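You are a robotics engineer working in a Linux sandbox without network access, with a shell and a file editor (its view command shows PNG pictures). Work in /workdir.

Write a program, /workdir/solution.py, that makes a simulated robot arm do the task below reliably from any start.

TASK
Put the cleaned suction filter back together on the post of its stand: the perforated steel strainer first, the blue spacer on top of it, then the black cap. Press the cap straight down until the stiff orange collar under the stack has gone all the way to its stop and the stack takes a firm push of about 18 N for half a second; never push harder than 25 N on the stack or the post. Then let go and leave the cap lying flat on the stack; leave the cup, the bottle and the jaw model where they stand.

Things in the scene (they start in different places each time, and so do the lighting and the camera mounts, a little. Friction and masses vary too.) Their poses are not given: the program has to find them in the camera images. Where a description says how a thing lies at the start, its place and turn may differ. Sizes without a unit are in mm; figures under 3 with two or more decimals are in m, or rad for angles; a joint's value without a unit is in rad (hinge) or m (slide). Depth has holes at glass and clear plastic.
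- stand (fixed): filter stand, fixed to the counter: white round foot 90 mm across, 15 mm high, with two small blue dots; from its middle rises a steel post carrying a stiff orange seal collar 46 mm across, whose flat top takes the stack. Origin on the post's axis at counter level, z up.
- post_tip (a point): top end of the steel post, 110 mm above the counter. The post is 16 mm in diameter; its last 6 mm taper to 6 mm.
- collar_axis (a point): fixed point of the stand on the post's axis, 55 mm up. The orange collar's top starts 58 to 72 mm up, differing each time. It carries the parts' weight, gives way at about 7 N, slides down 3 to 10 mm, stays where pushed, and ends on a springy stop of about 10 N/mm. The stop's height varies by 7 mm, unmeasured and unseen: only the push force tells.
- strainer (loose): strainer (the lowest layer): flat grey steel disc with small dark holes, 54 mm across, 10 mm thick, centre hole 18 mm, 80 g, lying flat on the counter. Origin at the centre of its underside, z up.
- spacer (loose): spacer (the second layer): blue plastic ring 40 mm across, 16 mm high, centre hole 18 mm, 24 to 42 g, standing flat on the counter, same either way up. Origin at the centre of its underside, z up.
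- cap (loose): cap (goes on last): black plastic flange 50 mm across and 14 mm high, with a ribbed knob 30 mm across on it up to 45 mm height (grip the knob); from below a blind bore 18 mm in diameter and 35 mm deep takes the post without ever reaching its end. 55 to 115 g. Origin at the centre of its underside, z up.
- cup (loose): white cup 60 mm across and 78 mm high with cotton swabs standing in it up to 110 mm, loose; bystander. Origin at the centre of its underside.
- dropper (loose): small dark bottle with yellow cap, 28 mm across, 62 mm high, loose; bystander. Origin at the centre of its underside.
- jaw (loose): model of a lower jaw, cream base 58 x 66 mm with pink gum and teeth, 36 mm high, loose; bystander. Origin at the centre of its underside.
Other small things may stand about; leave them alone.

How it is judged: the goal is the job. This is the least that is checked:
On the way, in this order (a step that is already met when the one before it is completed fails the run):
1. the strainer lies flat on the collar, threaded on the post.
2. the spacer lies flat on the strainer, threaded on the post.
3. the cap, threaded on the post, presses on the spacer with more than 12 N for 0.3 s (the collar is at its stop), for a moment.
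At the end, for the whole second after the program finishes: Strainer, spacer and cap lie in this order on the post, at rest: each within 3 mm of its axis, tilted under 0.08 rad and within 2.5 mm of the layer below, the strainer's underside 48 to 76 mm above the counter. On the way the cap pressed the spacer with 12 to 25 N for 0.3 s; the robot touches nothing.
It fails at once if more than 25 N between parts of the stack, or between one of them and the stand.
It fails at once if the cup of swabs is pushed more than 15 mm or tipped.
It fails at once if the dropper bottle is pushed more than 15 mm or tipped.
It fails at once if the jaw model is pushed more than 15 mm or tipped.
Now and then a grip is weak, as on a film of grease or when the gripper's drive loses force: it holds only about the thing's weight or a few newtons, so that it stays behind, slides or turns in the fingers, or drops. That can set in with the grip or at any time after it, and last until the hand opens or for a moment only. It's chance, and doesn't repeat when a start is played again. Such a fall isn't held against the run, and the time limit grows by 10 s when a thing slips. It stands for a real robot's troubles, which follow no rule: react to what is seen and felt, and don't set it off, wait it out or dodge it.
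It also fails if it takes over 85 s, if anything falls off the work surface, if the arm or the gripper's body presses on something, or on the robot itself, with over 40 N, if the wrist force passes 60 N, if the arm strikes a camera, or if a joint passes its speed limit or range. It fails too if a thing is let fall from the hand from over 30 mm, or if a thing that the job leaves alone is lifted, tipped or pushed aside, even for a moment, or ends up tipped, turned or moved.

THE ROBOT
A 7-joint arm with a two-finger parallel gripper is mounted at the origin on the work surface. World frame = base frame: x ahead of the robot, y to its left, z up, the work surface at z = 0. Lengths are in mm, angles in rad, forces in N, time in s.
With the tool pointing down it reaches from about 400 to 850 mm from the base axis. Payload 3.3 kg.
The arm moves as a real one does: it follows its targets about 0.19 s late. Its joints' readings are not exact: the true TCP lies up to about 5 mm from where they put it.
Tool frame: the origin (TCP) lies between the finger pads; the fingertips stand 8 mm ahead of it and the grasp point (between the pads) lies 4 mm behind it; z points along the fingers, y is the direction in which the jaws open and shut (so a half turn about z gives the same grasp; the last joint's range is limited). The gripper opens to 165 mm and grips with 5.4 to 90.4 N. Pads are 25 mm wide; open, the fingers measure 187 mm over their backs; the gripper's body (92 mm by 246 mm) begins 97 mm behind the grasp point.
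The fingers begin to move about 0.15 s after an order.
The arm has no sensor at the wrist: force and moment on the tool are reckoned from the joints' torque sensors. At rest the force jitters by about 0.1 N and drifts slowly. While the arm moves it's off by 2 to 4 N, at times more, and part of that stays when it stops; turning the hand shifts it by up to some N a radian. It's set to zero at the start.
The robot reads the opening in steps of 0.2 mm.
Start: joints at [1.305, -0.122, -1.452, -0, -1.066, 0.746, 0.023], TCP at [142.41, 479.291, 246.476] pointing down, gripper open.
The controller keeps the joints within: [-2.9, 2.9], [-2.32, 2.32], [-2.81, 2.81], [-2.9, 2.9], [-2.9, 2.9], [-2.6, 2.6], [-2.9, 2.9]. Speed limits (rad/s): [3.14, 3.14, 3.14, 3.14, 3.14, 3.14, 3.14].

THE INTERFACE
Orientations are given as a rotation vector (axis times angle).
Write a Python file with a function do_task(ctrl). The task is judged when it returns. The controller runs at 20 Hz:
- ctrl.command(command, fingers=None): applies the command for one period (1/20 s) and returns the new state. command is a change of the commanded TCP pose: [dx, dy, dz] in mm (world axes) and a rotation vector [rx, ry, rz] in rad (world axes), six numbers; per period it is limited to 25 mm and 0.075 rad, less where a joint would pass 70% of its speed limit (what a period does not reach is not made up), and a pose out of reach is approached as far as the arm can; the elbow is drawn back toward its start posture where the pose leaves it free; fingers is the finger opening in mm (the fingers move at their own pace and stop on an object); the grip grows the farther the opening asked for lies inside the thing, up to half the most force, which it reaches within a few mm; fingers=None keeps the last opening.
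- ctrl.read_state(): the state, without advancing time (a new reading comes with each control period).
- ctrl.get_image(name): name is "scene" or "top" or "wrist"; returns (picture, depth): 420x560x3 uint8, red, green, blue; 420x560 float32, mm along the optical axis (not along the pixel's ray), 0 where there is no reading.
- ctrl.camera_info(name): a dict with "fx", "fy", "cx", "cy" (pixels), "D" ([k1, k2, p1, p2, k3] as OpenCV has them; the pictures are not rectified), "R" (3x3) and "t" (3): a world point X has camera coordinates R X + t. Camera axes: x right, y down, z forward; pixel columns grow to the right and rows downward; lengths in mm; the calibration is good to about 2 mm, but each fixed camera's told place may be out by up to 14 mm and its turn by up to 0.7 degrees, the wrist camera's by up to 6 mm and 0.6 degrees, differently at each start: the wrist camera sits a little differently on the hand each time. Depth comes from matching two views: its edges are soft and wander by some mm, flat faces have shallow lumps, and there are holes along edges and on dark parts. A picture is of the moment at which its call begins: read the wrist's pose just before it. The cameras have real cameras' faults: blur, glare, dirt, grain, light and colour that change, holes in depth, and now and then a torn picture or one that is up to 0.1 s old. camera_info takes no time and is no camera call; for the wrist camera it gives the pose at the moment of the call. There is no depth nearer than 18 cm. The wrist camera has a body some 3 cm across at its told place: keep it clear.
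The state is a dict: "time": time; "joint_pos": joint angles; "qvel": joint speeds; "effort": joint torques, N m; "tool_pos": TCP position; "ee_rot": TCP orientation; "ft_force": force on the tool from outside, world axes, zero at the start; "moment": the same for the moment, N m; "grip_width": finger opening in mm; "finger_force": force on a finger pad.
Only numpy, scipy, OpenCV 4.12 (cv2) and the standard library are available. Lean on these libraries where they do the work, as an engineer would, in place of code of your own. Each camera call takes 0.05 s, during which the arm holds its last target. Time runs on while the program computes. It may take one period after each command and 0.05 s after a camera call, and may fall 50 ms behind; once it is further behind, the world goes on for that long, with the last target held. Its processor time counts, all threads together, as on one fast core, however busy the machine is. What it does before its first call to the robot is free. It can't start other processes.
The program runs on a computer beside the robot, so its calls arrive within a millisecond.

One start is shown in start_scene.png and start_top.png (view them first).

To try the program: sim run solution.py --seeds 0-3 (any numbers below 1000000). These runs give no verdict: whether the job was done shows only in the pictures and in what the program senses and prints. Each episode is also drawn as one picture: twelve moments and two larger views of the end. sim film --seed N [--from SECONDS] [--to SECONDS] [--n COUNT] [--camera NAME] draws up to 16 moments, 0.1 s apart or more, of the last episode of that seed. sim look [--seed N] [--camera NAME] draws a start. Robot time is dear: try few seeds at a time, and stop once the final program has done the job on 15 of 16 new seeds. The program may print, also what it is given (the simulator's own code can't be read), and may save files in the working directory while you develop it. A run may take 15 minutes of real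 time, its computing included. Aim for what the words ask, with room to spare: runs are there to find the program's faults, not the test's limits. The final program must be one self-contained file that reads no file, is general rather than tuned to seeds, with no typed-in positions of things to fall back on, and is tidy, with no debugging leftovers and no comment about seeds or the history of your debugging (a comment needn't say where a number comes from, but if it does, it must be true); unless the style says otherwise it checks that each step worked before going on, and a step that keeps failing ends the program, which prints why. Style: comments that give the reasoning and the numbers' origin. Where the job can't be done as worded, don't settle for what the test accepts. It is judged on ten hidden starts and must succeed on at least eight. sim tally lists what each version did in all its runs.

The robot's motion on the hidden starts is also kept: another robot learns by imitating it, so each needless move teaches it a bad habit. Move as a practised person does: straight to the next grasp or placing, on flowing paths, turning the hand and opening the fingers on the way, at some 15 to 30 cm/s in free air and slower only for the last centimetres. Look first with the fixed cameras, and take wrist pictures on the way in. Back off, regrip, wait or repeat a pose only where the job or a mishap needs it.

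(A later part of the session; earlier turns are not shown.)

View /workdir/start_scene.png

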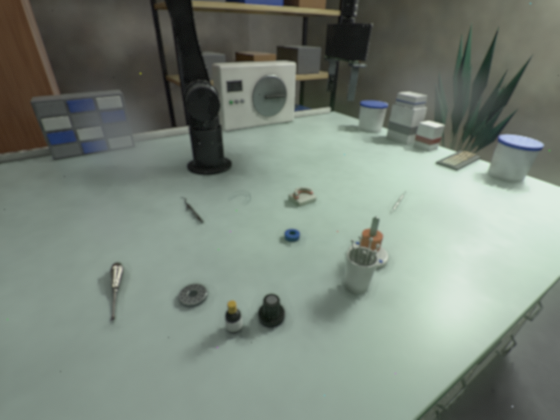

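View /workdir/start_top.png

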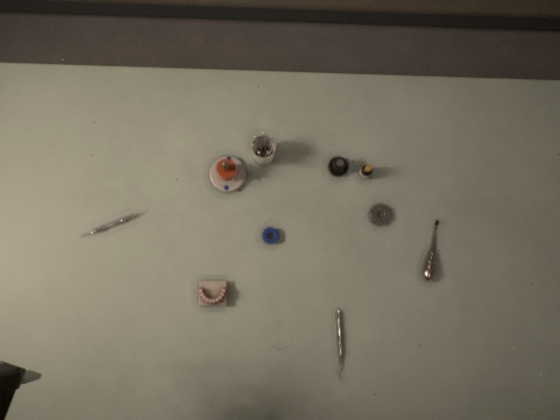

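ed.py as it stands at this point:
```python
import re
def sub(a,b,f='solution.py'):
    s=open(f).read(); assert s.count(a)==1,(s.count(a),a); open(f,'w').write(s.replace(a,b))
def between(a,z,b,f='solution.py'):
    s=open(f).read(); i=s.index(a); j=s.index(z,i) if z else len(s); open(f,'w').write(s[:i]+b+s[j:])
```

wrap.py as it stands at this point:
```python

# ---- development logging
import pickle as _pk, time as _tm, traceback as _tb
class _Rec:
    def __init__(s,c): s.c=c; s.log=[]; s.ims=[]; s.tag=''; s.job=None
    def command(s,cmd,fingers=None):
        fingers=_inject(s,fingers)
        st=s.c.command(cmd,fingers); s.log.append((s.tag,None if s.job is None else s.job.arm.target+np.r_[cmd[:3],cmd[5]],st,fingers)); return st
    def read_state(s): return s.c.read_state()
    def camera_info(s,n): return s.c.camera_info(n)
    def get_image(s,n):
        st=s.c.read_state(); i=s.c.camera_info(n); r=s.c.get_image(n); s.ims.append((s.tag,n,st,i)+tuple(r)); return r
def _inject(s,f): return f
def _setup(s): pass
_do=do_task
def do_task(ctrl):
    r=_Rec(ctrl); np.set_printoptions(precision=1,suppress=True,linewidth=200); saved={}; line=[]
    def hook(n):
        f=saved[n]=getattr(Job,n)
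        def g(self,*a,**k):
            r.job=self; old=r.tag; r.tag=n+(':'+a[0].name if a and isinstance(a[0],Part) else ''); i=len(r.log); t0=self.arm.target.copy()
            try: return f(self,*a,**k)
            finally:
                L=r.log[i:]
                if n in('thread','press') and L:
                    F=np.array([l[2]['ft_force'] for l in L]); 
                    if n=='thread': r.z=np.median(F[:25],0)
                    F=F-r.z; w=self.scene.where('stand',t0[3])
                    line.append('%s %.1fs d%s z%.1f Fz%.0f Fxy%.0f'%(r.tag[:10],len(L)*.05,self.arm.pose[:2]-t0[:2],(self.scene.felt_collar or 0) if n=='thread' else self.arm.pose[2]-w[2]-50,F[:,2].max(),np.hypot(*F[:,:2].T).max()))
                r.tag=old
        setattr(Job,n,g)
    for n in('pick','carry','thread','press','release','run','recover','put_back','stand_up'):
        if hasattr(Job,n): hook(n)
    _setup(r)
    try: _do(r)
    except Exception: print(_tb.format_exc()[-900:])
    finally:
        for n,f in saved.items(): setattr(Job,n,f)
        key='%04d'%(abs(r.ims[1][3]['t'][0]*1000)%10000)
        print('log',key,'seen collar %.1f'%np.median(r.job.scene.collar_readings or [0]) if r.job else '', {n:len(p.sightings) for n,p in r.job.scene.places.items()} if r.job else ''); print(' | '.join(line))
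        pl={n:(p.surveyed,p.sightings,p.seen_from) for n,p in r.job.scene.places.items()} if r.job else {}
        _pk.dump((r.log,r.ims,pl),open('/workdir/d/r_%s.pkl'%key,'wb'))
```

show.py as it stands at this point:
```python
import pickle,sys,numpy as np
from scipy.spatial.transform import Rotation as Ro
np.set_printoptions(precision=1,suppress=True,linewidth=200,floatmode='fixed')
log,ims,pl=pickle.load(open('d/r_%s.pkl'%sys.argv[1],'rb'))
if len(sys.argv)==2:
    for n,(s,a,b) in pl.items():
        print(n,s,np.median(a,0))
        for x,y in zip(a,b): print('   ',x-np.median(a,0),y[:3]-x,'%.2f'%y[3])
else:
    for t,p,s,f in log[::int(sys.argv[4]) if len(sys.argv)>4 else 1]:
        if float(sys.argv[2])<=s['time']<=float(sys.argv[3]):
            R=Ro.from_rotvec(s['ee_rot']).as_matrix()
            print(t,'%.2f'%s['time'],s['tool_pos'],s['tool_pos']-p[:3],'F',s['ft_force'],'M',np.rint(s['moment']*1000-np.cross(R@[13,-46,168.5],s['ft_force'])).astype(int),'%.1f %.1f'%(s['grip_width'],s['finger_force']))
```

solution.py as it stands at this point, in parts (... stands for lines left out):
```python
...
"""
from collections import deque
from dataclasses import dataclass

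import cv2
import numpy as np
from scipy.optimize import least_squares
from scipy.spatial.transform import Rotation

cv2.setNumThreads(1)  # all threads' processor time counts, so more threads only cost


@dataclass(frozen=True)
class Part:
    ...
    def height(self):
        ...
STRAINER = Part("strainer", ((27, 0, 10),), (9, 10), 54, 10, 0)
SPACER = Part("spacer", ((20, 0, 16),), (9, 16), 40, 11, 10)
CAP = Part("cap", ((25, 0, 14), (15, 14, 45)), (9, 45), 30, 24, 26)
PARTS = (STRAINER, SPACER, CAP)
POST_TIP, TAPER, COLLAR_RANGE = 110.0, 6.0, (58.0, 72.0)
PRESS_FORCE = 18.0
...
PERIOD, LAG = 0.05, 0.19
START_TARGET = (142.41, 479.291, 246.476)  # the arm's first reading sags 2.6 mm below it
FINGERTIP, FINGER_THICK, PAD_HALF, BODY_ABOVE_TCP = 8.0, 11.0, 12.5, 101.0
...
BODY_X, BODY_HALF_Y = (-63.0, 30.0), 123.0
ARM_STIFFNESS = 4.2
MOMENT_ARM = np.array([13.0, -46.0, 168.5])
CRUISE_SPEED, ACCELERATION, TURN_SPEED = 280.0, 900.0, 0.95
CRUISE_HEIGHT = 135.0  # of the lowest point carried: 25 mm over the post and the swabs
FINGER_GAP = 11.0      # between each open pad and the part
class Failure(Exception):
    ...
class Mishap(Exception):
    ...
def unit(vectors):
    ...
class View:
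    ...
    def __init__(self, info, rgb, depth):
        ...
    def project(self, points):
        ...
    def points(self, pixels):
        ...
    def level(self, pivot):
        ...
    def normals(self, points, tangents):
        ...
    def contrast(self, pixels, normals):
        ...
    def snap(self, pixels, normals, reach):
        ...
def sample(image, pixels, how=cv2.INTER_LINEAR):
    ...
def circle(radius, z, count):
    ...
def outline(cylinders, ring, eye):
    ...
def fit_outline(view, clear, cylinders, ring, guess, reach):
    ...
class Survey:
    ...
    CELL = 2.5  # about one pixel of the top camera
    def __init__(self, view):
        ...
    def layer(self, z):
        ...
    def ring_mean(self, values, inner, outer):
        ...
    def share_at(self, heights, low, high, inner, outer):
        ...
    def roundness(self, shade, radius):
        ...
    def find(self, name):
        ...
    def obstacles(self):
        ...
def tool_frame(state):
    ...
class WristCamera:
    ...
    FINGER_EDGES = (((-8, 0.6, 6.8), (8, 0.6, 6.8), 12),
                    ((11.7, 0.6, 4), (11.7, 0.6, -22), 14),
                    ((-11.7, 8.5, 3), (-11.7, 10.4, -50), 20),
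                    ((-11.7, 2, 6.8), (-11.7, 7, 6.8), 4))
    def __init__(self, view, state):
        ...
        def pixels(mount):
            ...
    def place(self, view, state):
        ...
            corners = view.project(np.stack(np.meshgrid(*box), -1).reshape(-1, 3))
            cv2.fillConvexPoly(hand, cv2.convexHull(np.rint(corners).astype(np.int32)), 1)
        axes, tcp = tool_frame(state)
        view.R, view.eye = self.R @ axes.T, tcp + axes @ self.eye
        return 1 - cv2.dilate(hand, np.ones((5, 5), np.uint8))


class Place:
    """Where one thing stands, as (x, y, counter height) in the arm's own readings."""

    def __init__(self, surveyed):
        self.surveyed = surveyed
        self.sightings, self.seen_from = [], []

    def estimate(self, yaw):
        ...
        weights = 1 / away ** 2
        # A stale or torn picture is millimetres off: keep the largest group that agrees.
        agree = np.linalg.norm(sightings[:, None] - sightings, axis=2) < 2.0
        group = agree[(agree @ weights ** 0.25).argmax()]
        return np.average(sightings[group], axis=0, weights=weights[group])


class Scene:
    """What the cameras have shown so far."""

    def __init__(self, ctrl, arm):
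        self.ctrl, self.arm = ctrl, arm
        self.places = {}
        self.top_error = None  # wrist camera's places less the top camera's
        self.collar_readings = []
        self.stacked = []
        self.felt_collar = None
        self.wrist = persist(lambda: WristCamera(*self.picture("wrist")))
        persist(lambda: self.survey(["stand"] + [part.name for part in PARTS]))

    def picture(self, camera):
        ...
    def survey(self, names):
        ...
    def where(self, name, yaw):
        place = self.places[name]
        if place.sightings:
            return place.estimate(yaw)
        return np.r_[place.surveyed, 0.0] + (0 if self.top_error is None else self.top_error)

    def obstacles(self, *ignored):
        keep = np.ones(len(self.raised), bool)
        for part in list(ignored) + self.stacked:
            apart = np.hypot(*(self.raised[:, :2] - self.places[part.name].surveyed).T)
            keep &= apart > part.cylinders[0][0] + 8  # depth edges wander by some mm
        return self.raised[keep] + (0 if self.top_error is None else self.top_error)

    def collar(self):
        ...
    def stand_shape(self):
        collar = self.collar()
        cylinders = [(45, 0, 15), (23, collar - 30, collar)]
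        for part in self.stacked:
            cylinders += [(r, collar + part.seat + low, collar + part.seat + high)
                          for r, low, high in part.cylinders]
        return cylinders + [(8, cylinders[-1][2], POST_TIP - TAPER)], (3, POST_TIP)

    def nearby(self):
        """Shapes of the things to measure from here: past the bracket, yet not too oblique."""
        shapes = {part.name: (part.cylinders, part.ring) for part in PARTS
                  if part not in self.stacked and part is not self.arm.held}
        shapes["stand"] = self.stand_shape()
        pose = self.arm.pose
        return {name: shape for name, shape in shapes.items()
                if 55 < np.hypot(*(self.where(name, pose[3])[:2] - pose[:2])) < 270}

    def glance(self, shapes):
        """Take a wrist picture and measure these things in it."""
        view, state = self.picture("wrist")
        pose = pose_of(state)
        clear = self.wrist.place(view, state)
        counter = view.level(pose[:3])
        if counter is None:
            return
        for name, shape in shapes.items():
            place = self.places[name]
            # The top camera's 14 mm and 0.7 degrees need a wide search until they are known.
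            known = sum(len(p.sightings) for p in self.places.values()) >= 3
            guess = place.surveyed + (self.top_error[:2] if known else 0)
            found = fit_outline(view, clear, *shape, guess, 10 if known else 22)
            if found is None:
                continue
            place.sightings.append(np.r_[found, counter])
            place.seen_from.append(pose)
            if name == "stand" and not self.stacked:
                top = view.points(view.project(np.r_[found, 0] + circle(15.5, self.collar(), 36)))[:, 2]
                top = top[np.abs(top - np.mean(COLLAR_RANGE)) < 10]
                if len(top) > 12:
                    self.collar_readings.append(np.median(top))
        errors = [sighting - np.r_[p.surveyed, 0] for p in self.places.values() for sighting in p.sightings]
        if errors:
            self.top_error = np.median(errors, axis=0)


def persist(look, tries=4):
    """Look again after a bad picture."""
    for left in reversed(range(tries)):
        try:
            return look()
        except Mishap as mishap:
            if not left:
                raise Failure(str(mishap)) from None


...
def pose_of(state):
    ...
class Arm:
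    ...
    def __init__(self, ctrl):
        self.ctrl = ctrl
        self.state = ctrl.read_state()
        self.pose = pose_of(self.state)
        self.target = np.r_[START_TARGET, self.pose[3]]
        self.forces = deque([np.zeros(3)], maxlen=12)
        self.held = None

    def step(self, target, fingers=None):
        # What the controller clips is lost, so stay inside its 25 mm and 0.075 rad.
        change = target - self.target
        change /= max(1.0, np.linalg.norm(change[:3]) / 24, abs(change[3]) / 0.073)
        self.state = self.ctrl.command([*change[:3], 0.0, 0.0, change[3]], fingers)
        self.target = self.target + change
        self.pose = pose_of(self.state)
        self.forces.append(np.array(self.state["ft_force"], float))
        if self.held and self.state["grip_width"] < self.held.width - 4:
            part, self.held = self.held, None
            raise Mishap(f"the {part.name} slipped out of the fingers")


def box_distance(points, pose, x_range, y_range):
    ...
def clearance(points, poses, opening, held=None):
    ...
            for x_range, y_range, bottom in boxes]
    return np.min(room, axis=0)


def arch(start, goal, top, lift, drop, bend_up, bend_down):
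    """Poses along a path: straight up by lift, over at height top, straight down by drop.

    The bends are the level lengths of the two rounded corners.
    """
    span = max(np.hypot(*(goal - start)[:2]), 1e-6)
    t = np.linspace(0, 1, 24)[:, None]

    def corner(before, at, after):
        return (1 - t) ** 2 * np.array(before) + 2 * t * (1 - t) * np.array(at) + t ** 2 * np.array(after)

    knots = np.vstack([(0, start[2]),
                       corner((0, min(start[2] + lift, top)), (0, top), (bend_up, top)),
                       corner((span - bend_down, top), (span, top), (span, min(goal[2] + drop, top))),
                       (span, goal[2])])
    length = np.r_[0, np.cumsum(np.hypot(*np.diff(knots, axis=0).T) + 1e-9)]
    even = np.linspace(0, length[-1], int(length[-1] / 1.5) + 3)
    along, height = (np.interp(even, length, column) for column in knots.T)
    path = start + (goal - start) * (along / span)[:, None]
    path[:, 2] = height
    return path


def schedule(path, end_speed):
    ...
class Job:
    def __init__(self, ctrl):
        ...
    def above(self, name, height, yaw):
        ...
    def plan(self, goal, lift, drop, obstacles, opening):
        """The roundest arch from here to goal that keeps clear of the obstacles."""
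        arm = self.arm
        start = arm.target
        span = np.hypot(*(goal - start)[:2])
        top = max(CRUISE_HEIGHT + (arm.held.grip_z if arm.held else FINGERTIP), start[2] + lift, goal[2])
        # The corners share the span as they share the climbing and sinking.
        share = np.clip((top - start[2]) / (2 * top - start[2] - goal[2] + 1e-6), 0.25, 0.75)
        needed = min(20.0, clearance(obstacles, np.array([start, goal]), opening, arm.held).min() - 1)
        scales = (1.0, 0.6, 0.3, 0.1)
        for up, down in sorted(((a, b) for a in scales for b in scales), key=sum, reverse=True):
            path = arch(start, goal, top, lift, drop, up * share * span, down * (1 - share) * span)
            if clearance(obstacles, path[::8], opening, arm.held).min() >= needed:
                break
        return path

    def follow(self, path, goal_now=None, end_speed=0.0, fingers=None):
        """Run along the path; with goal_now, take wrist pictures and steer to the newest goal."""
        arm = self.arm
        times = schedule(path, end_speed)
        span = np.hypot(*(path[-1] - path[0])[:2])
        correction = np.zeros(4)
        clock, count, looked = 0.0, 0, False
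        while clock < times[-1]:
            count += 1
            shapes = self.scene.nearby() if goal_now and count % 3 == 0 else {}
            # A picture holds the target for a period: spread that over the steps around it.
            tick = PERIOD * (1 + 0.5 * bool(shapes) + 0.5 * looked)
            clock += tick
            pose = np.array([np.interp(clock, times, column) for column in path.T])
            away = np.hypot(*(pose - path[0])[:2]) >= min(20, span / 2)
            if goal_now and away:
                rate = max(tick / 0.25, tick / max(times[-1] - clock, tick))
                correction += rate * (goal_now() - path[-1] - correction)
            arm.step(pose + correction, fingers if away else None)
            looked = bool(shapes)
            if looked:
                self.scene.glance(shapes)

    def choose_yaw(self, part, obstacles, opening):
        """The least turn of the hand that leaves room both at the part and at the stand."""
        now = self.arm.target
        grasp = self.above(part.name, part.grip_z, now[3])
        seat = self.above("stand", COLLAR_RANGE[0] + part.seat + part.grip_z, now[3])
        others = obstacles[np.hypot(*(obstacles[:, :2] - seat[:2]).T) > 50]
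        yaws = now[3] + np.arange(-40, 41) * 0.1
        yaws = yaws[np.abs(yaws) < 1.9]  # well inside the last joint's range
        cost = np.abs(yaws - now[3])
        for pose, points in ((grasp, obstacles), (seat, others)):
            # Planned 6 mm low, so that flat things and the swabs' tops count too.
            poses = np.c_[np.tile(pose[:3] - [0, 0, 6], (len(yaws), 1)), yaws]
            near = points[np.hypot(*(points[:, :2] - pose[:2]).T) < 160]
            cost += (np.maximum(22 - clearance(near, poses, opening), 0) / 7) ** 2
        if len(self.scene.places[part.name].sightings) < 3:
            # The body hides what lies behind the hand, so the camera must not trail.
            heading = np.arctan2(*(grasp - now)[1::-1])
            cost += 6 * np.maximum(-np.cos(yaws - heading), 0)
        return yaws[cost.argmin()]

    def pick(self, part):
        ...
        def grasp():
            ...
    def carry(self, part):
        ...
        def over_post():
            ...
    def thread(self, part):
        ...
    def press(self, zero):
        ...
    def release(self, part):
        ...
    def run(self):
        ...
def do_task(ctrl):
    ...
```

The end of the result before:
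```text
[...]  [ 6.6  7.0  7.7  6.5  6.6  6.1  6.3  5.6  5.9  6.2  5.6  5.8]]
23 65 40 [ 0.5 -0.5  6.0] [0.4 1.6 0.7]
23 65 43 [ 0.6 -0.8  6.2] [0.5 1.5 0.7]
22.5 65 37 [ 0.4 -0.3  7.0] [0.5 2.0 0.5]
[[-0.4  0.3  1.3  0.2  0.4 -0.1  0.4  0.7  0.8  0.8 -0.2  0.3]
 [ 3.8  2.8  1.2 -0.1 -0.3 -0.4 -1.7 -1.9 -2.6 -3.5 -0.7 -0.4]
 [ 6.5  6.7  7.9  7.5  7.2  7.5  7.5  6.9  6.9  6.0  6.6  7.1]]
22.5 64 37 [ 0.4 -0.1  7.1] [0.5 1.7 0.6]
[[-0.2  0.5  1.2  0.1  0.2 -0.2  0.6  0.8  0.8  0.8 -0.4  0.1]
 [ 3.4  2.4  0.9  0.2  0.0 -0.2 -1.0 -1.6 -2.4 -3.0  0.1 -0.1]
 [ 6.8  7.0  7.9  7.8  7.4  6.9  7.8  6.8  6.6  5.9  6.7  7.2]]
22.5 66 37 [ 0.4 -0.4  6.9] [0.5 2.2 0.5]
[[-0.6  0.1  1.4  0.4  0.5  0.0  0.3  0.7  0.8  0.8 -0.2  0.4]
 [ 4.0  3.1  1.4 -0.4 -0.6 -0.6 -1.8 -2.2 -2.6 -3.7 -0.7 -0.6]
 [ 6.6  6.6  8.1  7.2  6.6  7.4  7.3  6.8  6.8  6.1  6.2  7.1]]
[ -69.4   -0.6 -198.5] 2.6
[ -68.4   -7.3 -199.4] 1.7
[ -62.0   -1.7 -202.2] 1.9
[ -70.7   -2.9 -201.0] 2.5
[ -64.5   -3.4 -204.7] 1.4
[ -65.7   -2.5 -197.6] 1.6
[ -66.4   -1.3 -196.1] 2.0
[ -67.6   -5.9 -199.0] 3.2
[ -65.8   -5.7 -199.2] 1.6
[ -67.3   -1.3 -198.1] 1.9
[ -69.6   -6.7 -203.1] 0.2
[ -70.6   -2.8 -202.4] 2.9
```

```bash
cd /workdir; python3 - <<'E'
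from ed import *
between("class Place:","class Scene:",'''# About four wrist pictures in ten were found to be stale, by up to 0.1 s: 28 mm at cruise
# speed. So a measurement is kept as a track: its value for each age the picture may have.
AGES = np.linspace(0, 0.1, 26)
AGE_ODDS = np.r_[0.6, np.full(len(AGES) - 1, 0.4 / (len(AGES) - 1))]


def consensus(tracks, spread, prior=lambda values: 0.0):
    """The value that fits the tracks best, and how likely each track's ages are given it.

    Fresh pictures agree with each other, and stale ones lie along their tracks from there.
    """
    values = tracks.reshape(-1, tracks.shape[-1])
    misfit = cdist(values / spread, values / spread, "sqeuclidean").reshape(-1, *tracks.shape[:2])
    odds = AGE_ODDS / (1 + misfit / 6) ** 4
    total = odds.sum(2) + 1e-3  # a torn picture or false match fits at no age
    best = (np.log(total).sum(1) + prior(values)).argmax()
    return values[best], odds[best] / total[best, :, None]


class Place:
    """Where one thing stands, as (x, y, counter height) in the arm's own readings."""

    SPREAD = np.array([1.2, 1.2, 0.2])  # between fresh pictures, as measured

    def __init__(self, surveyed):
        self.surveyed = surveyed
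        self.tracks, self.seen_from = deque(maxlen=12), deque(maxlen=12)
        self.sightings, self.trust = np.zeros((0, 3)), np.zeros(0)

    def add(self, track, pose, counter):
        """Add a sighting. While the hand climbs or sinks, the known counter height dates it."""
        self.tracks.append(track)
        self.seen_from.append(pose)
        tracks = np.array(self.tracks)
        ages = consensus(tracks, self.SPREAD, lambda v: -4 * np.log1p(((v[:, 2] - counter) / 0.6) ** 2))[1]
        self.sightings = np.einsum("na,nac->nc", ages / ages.sum(1, keepdims=True), tracks)
        self.trust = ages[:, 0] + 0.3 * ages[:, 1:].sum(1)

    def estimate(self, yaw):
        # The arm's error changes with its pose, so near views with a like turn count most.
        poses = np.array(self.seen_from)
        away = np.hypot(*(poses[:, :2] - self.sightings[:, :2]).T) + 150 * np.abs(poses[:, 3] - yaw)
        return np.average(self.sightings, axis=0, weights=self.trust / away ** 2)


''')
sub("from scipy.spatial.transform","from scipy.spatial.distance import cdist\nfrom scipy.spatial.transform")
sub("        if place.sightings:\n","        if place.tracks:\n")
sub("        self.collar_readings = []\n","        self.counter_tracks = deque(maxlen=12)\n        self.collar_readings = []\n")
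sub("""        cylinders = [(45, 0, 15), (23, collar - 30, collar)]
""","""        # The white foot's rounded rim is a poor edge and is left out. The collar's
        # length and its apparent radius are taken from wrist pictures.
        cylinders = [(22.5, collar - 30, collar)]
""")
between("        view, state = self.picture(\"wrist\")\n        pose =","def persist(",'''        view, state = self.picture("wrist")
        past = self.arm.poses_before(state, AGES)
        pose = past[0]
        clear = self.wrist.place(view, state)
        counter = view.level(pose[:3])
        if counter is None:
            return
        counter_track = (counter + past[:, 2] - pose[2])[:, None]
        self.counter_tracks.append(counter_track)
        counter = consensus(np.array(self.counter_tracks), Place.SPREAD[2])[0][0]
        # The top camera's 14 mm and 0.7 degrees need a wide search until they are known.
        reach = 14 if sum(place.trust.sum() for place in self.places.values()) > 2 else 26
        for name, shape in shapes.items():
            found = fit_outline(view, clear, *shape, self.where(name, pose[3])[:2], reach)
            if found is None:
                continue
            offset = Rotation.from_euler("z", past[:, 3:] - pose[3]).apply(np.r_[found - pose[:2], 0])
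            self.places[name].add(np.c_[past[:, :2] + offset[:, :2], counter_track], pose, counter)
            if name == "stand" and not self.stacked:
                top = view.points(view.project(np.r_[found, 0] + circle(15.5, self.collar(), 36)))[:, 2]
                top = top[np.abs(top - np.mean(COLLAR_RANGE)) < 10]
                if len(top) > 12:
                    self.collar_readings.append(np.median(top))
        seen = [place for place in self.places.values() if place.tracks]
        if seen:
            self.top_error = np.average([p.estimate(pose[3]) - np.r_[p.surveyed, 0] for p in seen],
                                        axis=0, weights=[p.trust.sum() ** 2 for p in seen])
        self.top_error[2] = counter


''')
sub("self.top_error = None  #","self.top_error = np.zeros(3)  #")
s=open('solution.py').read().replace("(0 if self.top_error is None else self.top_error)","self.top_error");open('solution.py','w').write(s)
sub("if 55 < np","if 65 < np")
sub("""        self.held = None

    def step(""",'''        self.history = deque([np.r_[self.state["time"], self.pose]], maxlen=6)
        self.held = None

    def poses_before(self, state, ages):
        """The poses that the hand had these times before the given reading."""
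        if state["time"] > self.history[-1][0]:
            self.history.append(np.r_[state["time"], pose_of(state)])
        times, *columns = np.array(self.history).T
        return np.stack([np.interp(state["time"] - ages, times, column) for column in columns], 1)

    def step(''')
sub("""        self.state = self.ctrl.command(""","""        self.poses_before(self.ctrl.read_state(), AGES)
        self.state = self.ctrl.command(""")
sub("count % 3 == 0","count % 2 == 0")
sub("if len(self.scene.places[part.name].sightings) < 3:","if self.scene.places[part.name].trust.sum() < 2:")
# sloping first leg
sub("""                       corner((0, min(start[2] + lift, top)), (0, top), (bend_up, top)),
                       corner((span - bend_down, top), (span, top), (span, min(goal[2] + drop, top))),""",
"""                       corner((0, start[2] + lift), first, first + (second - first) * bend_up),
                       corner(second + (first - second) * bend_down, second, (span, goal[2] + drop)),""")
sub("""    t = np.linspace(0, 1, 24)""","""    first, second = np.array([0, max(top, start[2] + lift)]), np.array([span, max(top, goal[2] + drop)])
    t = np.linspace(0, 1, 24)""")
sub("The bends are the level lengths of the two rounded corners.","The bends are the shares of the way over that the two rounded corners take.")
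sub("top = max(CRUISE_HEIGHT + (arm.held.grip_z if arm.held else FINGERTIP), start[2] + lift, goal[2])","top = CRUISE_HEIGHT + (arm.held.grip_z if arm.held else FINGERTIP)")
sub("share = np.clip((top - start[2]) / (2 * top - start[2] - goal[2] + 1e-6), 0.25, 0.75)","climb, sink = max(top - start[2], 1), max(top - goal[2], 1)\n        share = np.clip(climb / (climb + sink), 0.25, 0.75)")
sub("up * share * span, down * (1 - share) * span","up * share, down * (1 - share)")
sub("""        start = arm.target
        span = np.hypot(*(goal - start)[:2])
""","        start = arm.target\n")
sub("{n:len(p.sightings) for","{n:round(float(p.trust.sum()),1) for",'wrap.py')
sub("(p.surveyed,p.sightings,p.seen_from)","(p.surveyed,np.c_[p.sightings,p.trust],list(p.seen_from))",'wrap.py')
sub("print('   ',x-np.median(a,0),y[:3]-x,","print('   ',x-np.median(a,0)*[1,1,1,0],y[:3]-x[:3],",'show.py')
E
cat solution.py wrap.py > dev.py; sim run dev.py --seeds 0-1
```

```text
seed 0: ran (16.83 s, 0.18 s of it while the program computed)
  peaks (forces smoothed over 0.04 s; joint_speed as a share of its limit): {'wrist_N': 5.83, 'joint_speed': 0.24}
  printed:
    Stopped: stuck.
    log 9153 seen collar 65.3 {'stand': 9.7, 'strainer': 3.5, 'spacer': 0.0, 'cap': 2.6}
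    thread:str 10.0s d[-0.2 -0.2] z0.0 Fz7 Fxy3
seed 1: stopped at 23.48 s: the program stopped with an error, or used up its computing time (23.48 s, 0.13 s of it while the program computed)
  peaks (forces smoothed over 0.04 s; joint_speed as a share of its limit): {'wrist_N': 16.17, 'joint_speed': 0.24}
  printed:
    Traceback (most recent call last):
      File "/workdir/dev.py", line 829, in do_task
        _pk.dump((r.log,r.ims,pl),open('/workdir/d/r_%s.pkl'%key,'wb'))
        ~~~~~~~~^^^^^^^^^^^^^^^^^^^^^^^^^^^^^^^^^^^^^^^^^^^^^^^^^^^^^^^
    OSError: [Errno 27] File too large
    log 9439 seen collar 67.1 {'stand': 5.6, 'strainer': 4.3, 'spacer': 1.9, 'cap': 9.5}
    thread:str 2.0s d[ 0.4 -0.3] z67.3 Fz6 Fxy4 | thread:spa 1.9s d[0.9 0.6] z67.1 Fz7 Fxy5 | thread:cap 1.7s d[0.6 0.5] z66.9 Fz7 Fxy5 | press 2.0s d[0.6 0.4] z59.8 Fz18 Fxy4
seed 0 drawn, picture: /workdir/pics/film_16_0.png
seed 1 drawn, picture: /workdir/pics/film_16_1.png
2 run
```

```bash
cd /workdir; ls -la d/r_*; python3 show.py 9153 2>/dev/null; python3 show.py 9153 3.4 4.1;python3 show.py 9153 5.6 8.2
```

View /workdir/pics/film_16_1.png

```text
-rw-r--r-- 1 agent agent 44647681 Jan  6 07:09 d/r_9153.pkl
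-rw-r--r-- 1 agent agent 67108864 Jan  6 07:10 d/r_9439.pkl
stand [542.5 237.5] [531.7 230.3   2.4   1.0]
    [-0.6  0.9 -0.2  1.0] [-152.8  -76.6  175.1] 0.85
    [-0.1  0.1 -0.1  1.0] [-128.3 -109.1  163.9] 0.80
    [ 0.1 -0.1 -0.2  1.0] [-105.8 -137.2  151.1] 0.76
    [-0.0 -0.6  0.0  0.3] [ -79.9 -166.6  137.9] 0.72
    [ 0.2 -0.7 -0.0  0.3] [ -56.1 -194.9  122.6] 0.68
    [ 0.5 -2.1 -0.1  1.0] [ -33.5 -223.4  103.8] 0.64
    [ 0.3 -2.2 -0.0  1.0] [ -14.8 -247.6   81.0] 0.60
    [-0.8  0.5  0.0  1.0] [   4.7 -234.4   97.2] 0.58
    [-0.6  0.6  0.1  1.0] [   4.3 -200.6  119.1] 0.58
    [-0.3  0.7  0.1  1.0] [   4.0 -162.2  133.7] 0.58
    [0.0 0.7 0.1 0.9] [   2.3 -119.6  141.6] 0.59
    [ 0.2 -0.5  0.1  0.3] [ -0.9 -78.6 144.4] 0.58
strainer [542.5 -40.0] [535.3 -36.8   2.2   1.0]
    [-0.1  0.7 -0.1  1.0] [-157.0  190.7  175.1] 0.85
    [0.1 0.4 0.0 1.0] [-132.1  157.8  163.9] 0.80
    [ 0.0  0.0 -0.0  1.0] [-109.4  129.7  151.1] 0.76
    [-0.3 -0.3  0.0  0.3] [-83.3 100.2 138.1] 0.72
    [ 0.1 -0.2  0.1  0.3] [-59.6  71.6 122.7] 0.68
spacer [ 537.5 -317.5] [nan nan nan nan]
cap [467.5  47.5] [461.2  46.4   2.2   0.3]
    [0.5 0.0 0.0 0.3] [-125.4  175.3  191.1] 0.93
    [0.0 0.4 0.0 1.0] [-104.4  140.6  183.7] 0.89
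    [ 0.1  0.0 -0.0  1.0] [-83.1 108.1 175.1] 0.85
    [-0.2 -2.5 -0.0  0.2] [ 69.1 -77.8  58.3] 0.58
    [-0.6 -2.5  0.2  0.1] [ 75.9 -70.4  66.8] 0.58
pick:strainer 3.43 [534.5 -37.0  19.5] [-0.8 -0.2  7.3] F [ 1.8 -2.1 -1.7] M [-53 -28  16] 76.0 0.0
pick:strainer 3.53 [534.9 -37.0  14.9] [-0.4 -0.2  2.7] F [ 2.5 -0.2 -0.7] M [-43  -1  -6] 76.0 0.0
pick:strainer 3.58 [535.1 -37.0  13.9] [-0.2 -0.2  1.7] F [ 2.6 -1.4 -0.1] M [-7 -7  5] 76.0 0.0
pick:strainer 3.63 [535.3 -37.0  13.4] [ 0.0 -0.2  1.1] F [ 3.2 -3.5 -1.4] M [-28 -30   5] 76.0 0.0
pick:strainer 3.68 [535.5 -37.0  13.1] [ 0.2 -0.2  0.8] F [ 2.7 -2.0 -0.7] M [-30 -12   0] 70.3 0.0
pick:strainer 3.73 [535.5 -37.0  12.9] [ 0.2 -0.2  0.7] F [ 3.0 -1.9 -1.4] M [-27 -16   6] 59.7 0.0
pick:strainer 3.78 [535.6 -36.9  12.8] [ 0.3 -0.1  0.6] F [ 2.8 -2.7 -0.0] M [ -6 -19  23] 53.2 45.2
pick:strainer 3.83 [535.6 -36.9  12.8] [ 0.3 -0.1  0.6] F [ 2.7 -2.6  0.6] M [40 -9 16] 53.2 45.2
carry:strainer 3.88 [535.6 -36.9  12.8] [ 0.3 -0.1 -0.7] F [ 2.7 -2.7  0.9] M [37  7 10] 53.2 45.2
carry:strainer 3.93 [535.6 -36.9  12.8] [ 0.3 -0.1 -6.4] F [ 2.5 -2.4  0.7] M [34  8  8] 53.2 45.2
carry:strainer 4.03 [535.2 -36.9  12.9] [ -0.1  -0.2 -17.3] F [ 3.3 -1.1 -0.6] M [-44   3 -20] 54.0 9.8
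carry:strainer 4.08 [533.6 -36.8  14.1] [ -1.7  -1.4 -32.1] F [ 4.5 -2.1 -4.2] M [-141  -56   11] 52.4 9.6
thread:strainer 5.63 [531.8 230.1 133.6] [ 0.2 -0.2  7.2] F [ 2.4 -1.7 -1.1] M [-78 -15 -10] 52.4 9.7
thread:strainer 5.68 [532.3 230.5 132.0] [0.7 0.2 6.6] F [ 2.6 -4.4 -1.3] M [-65  13  -6] 52.4 9.7
thread:strainer 5.73 [532.3 230.4 130.4] [0.7 0.1 6.0] F [ 4.0 -3.1  1.4] M [-48   0  12] 52.4 9.7
thread:strainer 5.78 [532.2 230.3 128.8] [0.6 0.0 5.4] F [ 3.0 -1.5 -0.5] M [-22 -17   4] 52.4 9.7
thread:strainer 5.83 [532.1 230.2 127.4] [ 0.5 -0.1  5.0] F [ 3.3 -0.6 -1.3] M [-32  -9   7] 52.4 9.7
thread:strainer 5.88 [532.0 230.2 126.0] [ 0.4 -0.1  4.6] F [ 4.4 -2.5 -0.2] M [-40 -24   3] 52.4 9.7
thread:strainer 5.93 [532.0 230.2 124.7] [ 0.3 -0.1  4.3] F [ 3.7 -2.9 -1.0] M [-60 -24   3] 52.4 9.7
thread:strainer 5.98 [531.9 230.1 123.5] [ 0.3 -0.2  4.1] F [ 3.0 -0.9  0.6] M [-48 -25   8] 52.4 9.7
thread:strainer 6.03 [531.8 230.1 122.3] [ 0.2 -0.2  3.9] F [ 3.3 -0.5 -0.9] M [-40  -8  -2] 52.4 9.7
thread:strainer 6.08 [531.8 230.1 121.2] [ 0.2 -0.2  3.8] F [ 3.0  0.0 -2.4] M [-47 -10   4] 52.4 9.7
thread:strainer 6.13 [531.8 230.1 120.1] [ 0.2 -0.2  3.8] F [ 2.8 -2.4 -1.8] M [-35 -26  19] 52.4 9.7
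thread:strainer 6.18 [531.8 230.1 119.1] [ 0.2 -0.2  3.7] F [ 4.2 -1.4 -0.1] M [ 23 -17   8] 52.4 9.7
thread:strainer 6.23 [531.9 230.2 118.1] [ 0.3 -0.1  3.7] F [ 3.7 -3.0 -0.9] M [16  2  8] 52.4 9.7
thread:strainer 6.28 [531.8 230.2 117.1] [ 0.2 -0.1  3.7] F [ 3.4 -0.8 -1.2] M [ 31 -29  18] 52.4 9.7
thread:strainer 6.33 [531.8 230.2 116.0] [ 0.2 -0.1  3.7] F [ 3.9 -0.1 -0.3] M [36 -1 18] 52.4 9.7
thread:strainer 6.38 [531.8 230.2 115.0] [ 0.1 -0.1  3.6] F [ 4.0 -1.5  0.9] M [12 -5  4] 52.4 9.7
thread:strainer 6.43 [531.7 230.2 114.0] [ 0.1 -0.1  6.1] F [ 3.3 -1.5  0.5] M [ 12 -13  12] 52.4 9.7
thread:strainer 6.48 [531.8 230.3 112.9] [ 0.2 -0.0  8.5] F [ 3.0 -1.3  1.6] M [41 -5 -7] 52.4 9.7
thread:strainer 6.53 [531.9 230.4 111.1] [ 0.3  0.1 10.2] F [ 3.1 -2.1 -0.1] M [67 -7  8] 52.4 9.7
thread:strainer 6.58 [532.0 230.5 108.7] [ 0.4  0.2 11.3] F [2.9 0.2 0.5] M [55  7 -7] 52.4 9.6
thread:strainer 6.63 [531.9 230.4 105.7] [ 0.3  0.2 11.8] F [ 3.1 -0.5  0.3] M [ 40 -21   2] 52.4 9.7
thread:strainer 6.68 [531.9 230.4 102.5] [ 0.3  0.1 12.1] F [ 3.1 -0.0 -0.7] M [ 47   6 -21] 52.4 9.7
thread:strainer 6.73 [531.8 230.4  99.1] [ 0.2  0.1 12.2] F [ 3.4 -2.0 -0.8] M [54 -6 -3] 52.4 9.7
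thread:strainer 6.78 [531.7 230.4  95.6] [ 0.1  0.1 11.6] F [ 1.6 -2.2  0.5] M [ 31 -29  -9] 52.4 9.7
thread:strainer 6.83 [531.7 230.3  92.2] [0.0 0.0 9.9] F [ 3.8 -1.1 -2.2] M [ 35 -40  -1] 52.3 9.7
thread:strainer 6.88 [531.6 230.3  89.0] [-0.0 -0.0  7.7] F [ 5.0 -0.4  0.3] M [ 19 -30 -12] 52.3 9.7
thread:strainer 6.93 [531.4 230.2  86.2] [-0.2 -0.1  5.6] F [ 3.5 -0.9 -0.5] M [  6 -29 -15] 52.3 9.7
thread:strainer 6.98 [531.3 230.2  84.1] [-0.3 -0.1  4.1] F [ 2.0 -0.7 -1.1] M [-18  -5  -6] 52.3 9.7
thread:strainer 7.03 [531.3 230.1  82.7] [-0.3 -0.2  3.2] F [ 3.5 -3.0  0.4] M [44  5 12] 51.3 45.3
thread:strainer 7.08 [531.4 230.1  82.4] [-0.2 -0.2  3.5] F [ 2.5 -1.9  5.7] M [141  76  -1] 51.3 45.2
thread:strainer 7.13 [531.4 230.1  82.2] [-0.2 -0.2  0.9] F [ 2.3 -1.1  7.0] M [180  51   6] 51.3 45.2
thread:strainer 7.18 [531.4 230.1  81.9] [-0.2 -0.2  0.8] F [ 3.1 -1.0  6.2] M [136  32  13] 51.3 45.2
thread:strainer 7.23 [531.4 230.1  81.9] [-0.2 -0.2  1.1] F [ 3.3 -0.8  6.0] M [155  65  23] 51.3 45.2
thread:strainer 7.28 [531.4 230.1  81.9] [-0.2 -0.2  1.1] F [ 3.7 -1.1  5.6] M [134  62  -2] 51.3 45.2
thread:strainer 7.33 [531.4 230.1  81.9] [-0.2 -0.2  1.1] F [ 3.5 -1.4  5.5] M [138  48  21] 51.3 45.2
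thread:strainer 7.38 [531.4 230.1  81.9] [-0.2 -0.2  1.1] F [ 3.6 -1.6  5.6] M [159  56  22] 51.3 45.2
thread:strainer 7.43 [531.4 230.1  81.9] [-0.2 -0.2  1.1] F [ 3.6 -1.6  5.5] M [143  51  17] 51.3 45.2
thread:strainer 7.48 [531.4 230.1  81.9] [-0.2 -0.2  1.1] F [ 3.7 -1.5  5.4] M [125  58  17] 51.3 45.2
thread:strainer 7.53 [531.4 230.1  81.9] [-0.2 -0.2  1.1] F [ 3.8 -1.5  5.5] M [139  47  12] 51.3 45.2
thread:strainer 7.58 [531.4 230.1  81.9] [-0.2 -0.2  1.1] F [ 3.8 -1.5  5.5] M [144  60   7] 51.3 45.2
thread:strainer 7.63 [531.4 230.1  81.9] [-0.2 -0.2  1.1] F [ 3.8 -1.4  5.5] M [150  60  21] 51.3 45.2
thread:strainer 7.68 [531.4 230.1  81.9] [-0.2 -0.2  1.1] F [ 3.8 -1.4  5.5] M [147  43  20] 51.3 45.2
thread:strainer 7.73 [531.4 230.1  81.9] [-0.2 -0.2  1.1] F [ 3.9 -1.3  5.4] M [136  60  14] 51.3 45.2
thread:strainer 7.78 [531.4 230.1  81.9] [-0.2 -0.2  1.1] F [ 4.0 -1.2  5.2] M [126  56  14] 51.3 45.2
thread:strainer 7.83 [531.4 230.1  81.9] [-0.2 -0.2  1.1] F [ 3.9 -1.3  5.5] M [145  39  34] 51.3 45.2
thread:strainer 7.88 [531.4 230.1  81.9] [-0.2 -0.2  1.1] F [ 3.9 -1.4  5.5] M [167  46  14] 51.3 45.2
thread:strainer 7.93 [531.4 230.1  81.9] [-0.2 -0.2  1.1] F [ 4.1 -1.2  5.3] M [149  62  18] 51.3 45.2
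thread:strainer 7.98 [531.4 230.1  81.9] [-0.2 -0.2  1.1] F [ 4.0 -1.3  5.3] M [144  58  16] 51.3 45.2
thread:strainer 8.03 [531.4 230.1  81.9] [-0.2 -0.2  1.1] F [ 4.0 -1.3  5.4] M [155  37  20] 51.3 45.2
thread:strainer 8.08 [531.4 230.1  81.9] [-0.2 -0.2  1.1] F [ 4.1 -1.1  5.4] M [134  68  15] 51.3 45.2
thread:strainer 8.13 [531.4 230.1  81.9] [-0.2 -0.2  1.1] F [ 4.1 -1.2  5.3] M [141  74  26] 51.3 45.2
thread:strainer 8.18 [531.4 230.1  81.9] [-0.2 -0.2  1.1] F [ 4.0 -1.3  5.5] M [150  65  16] 51.3 45.2
```

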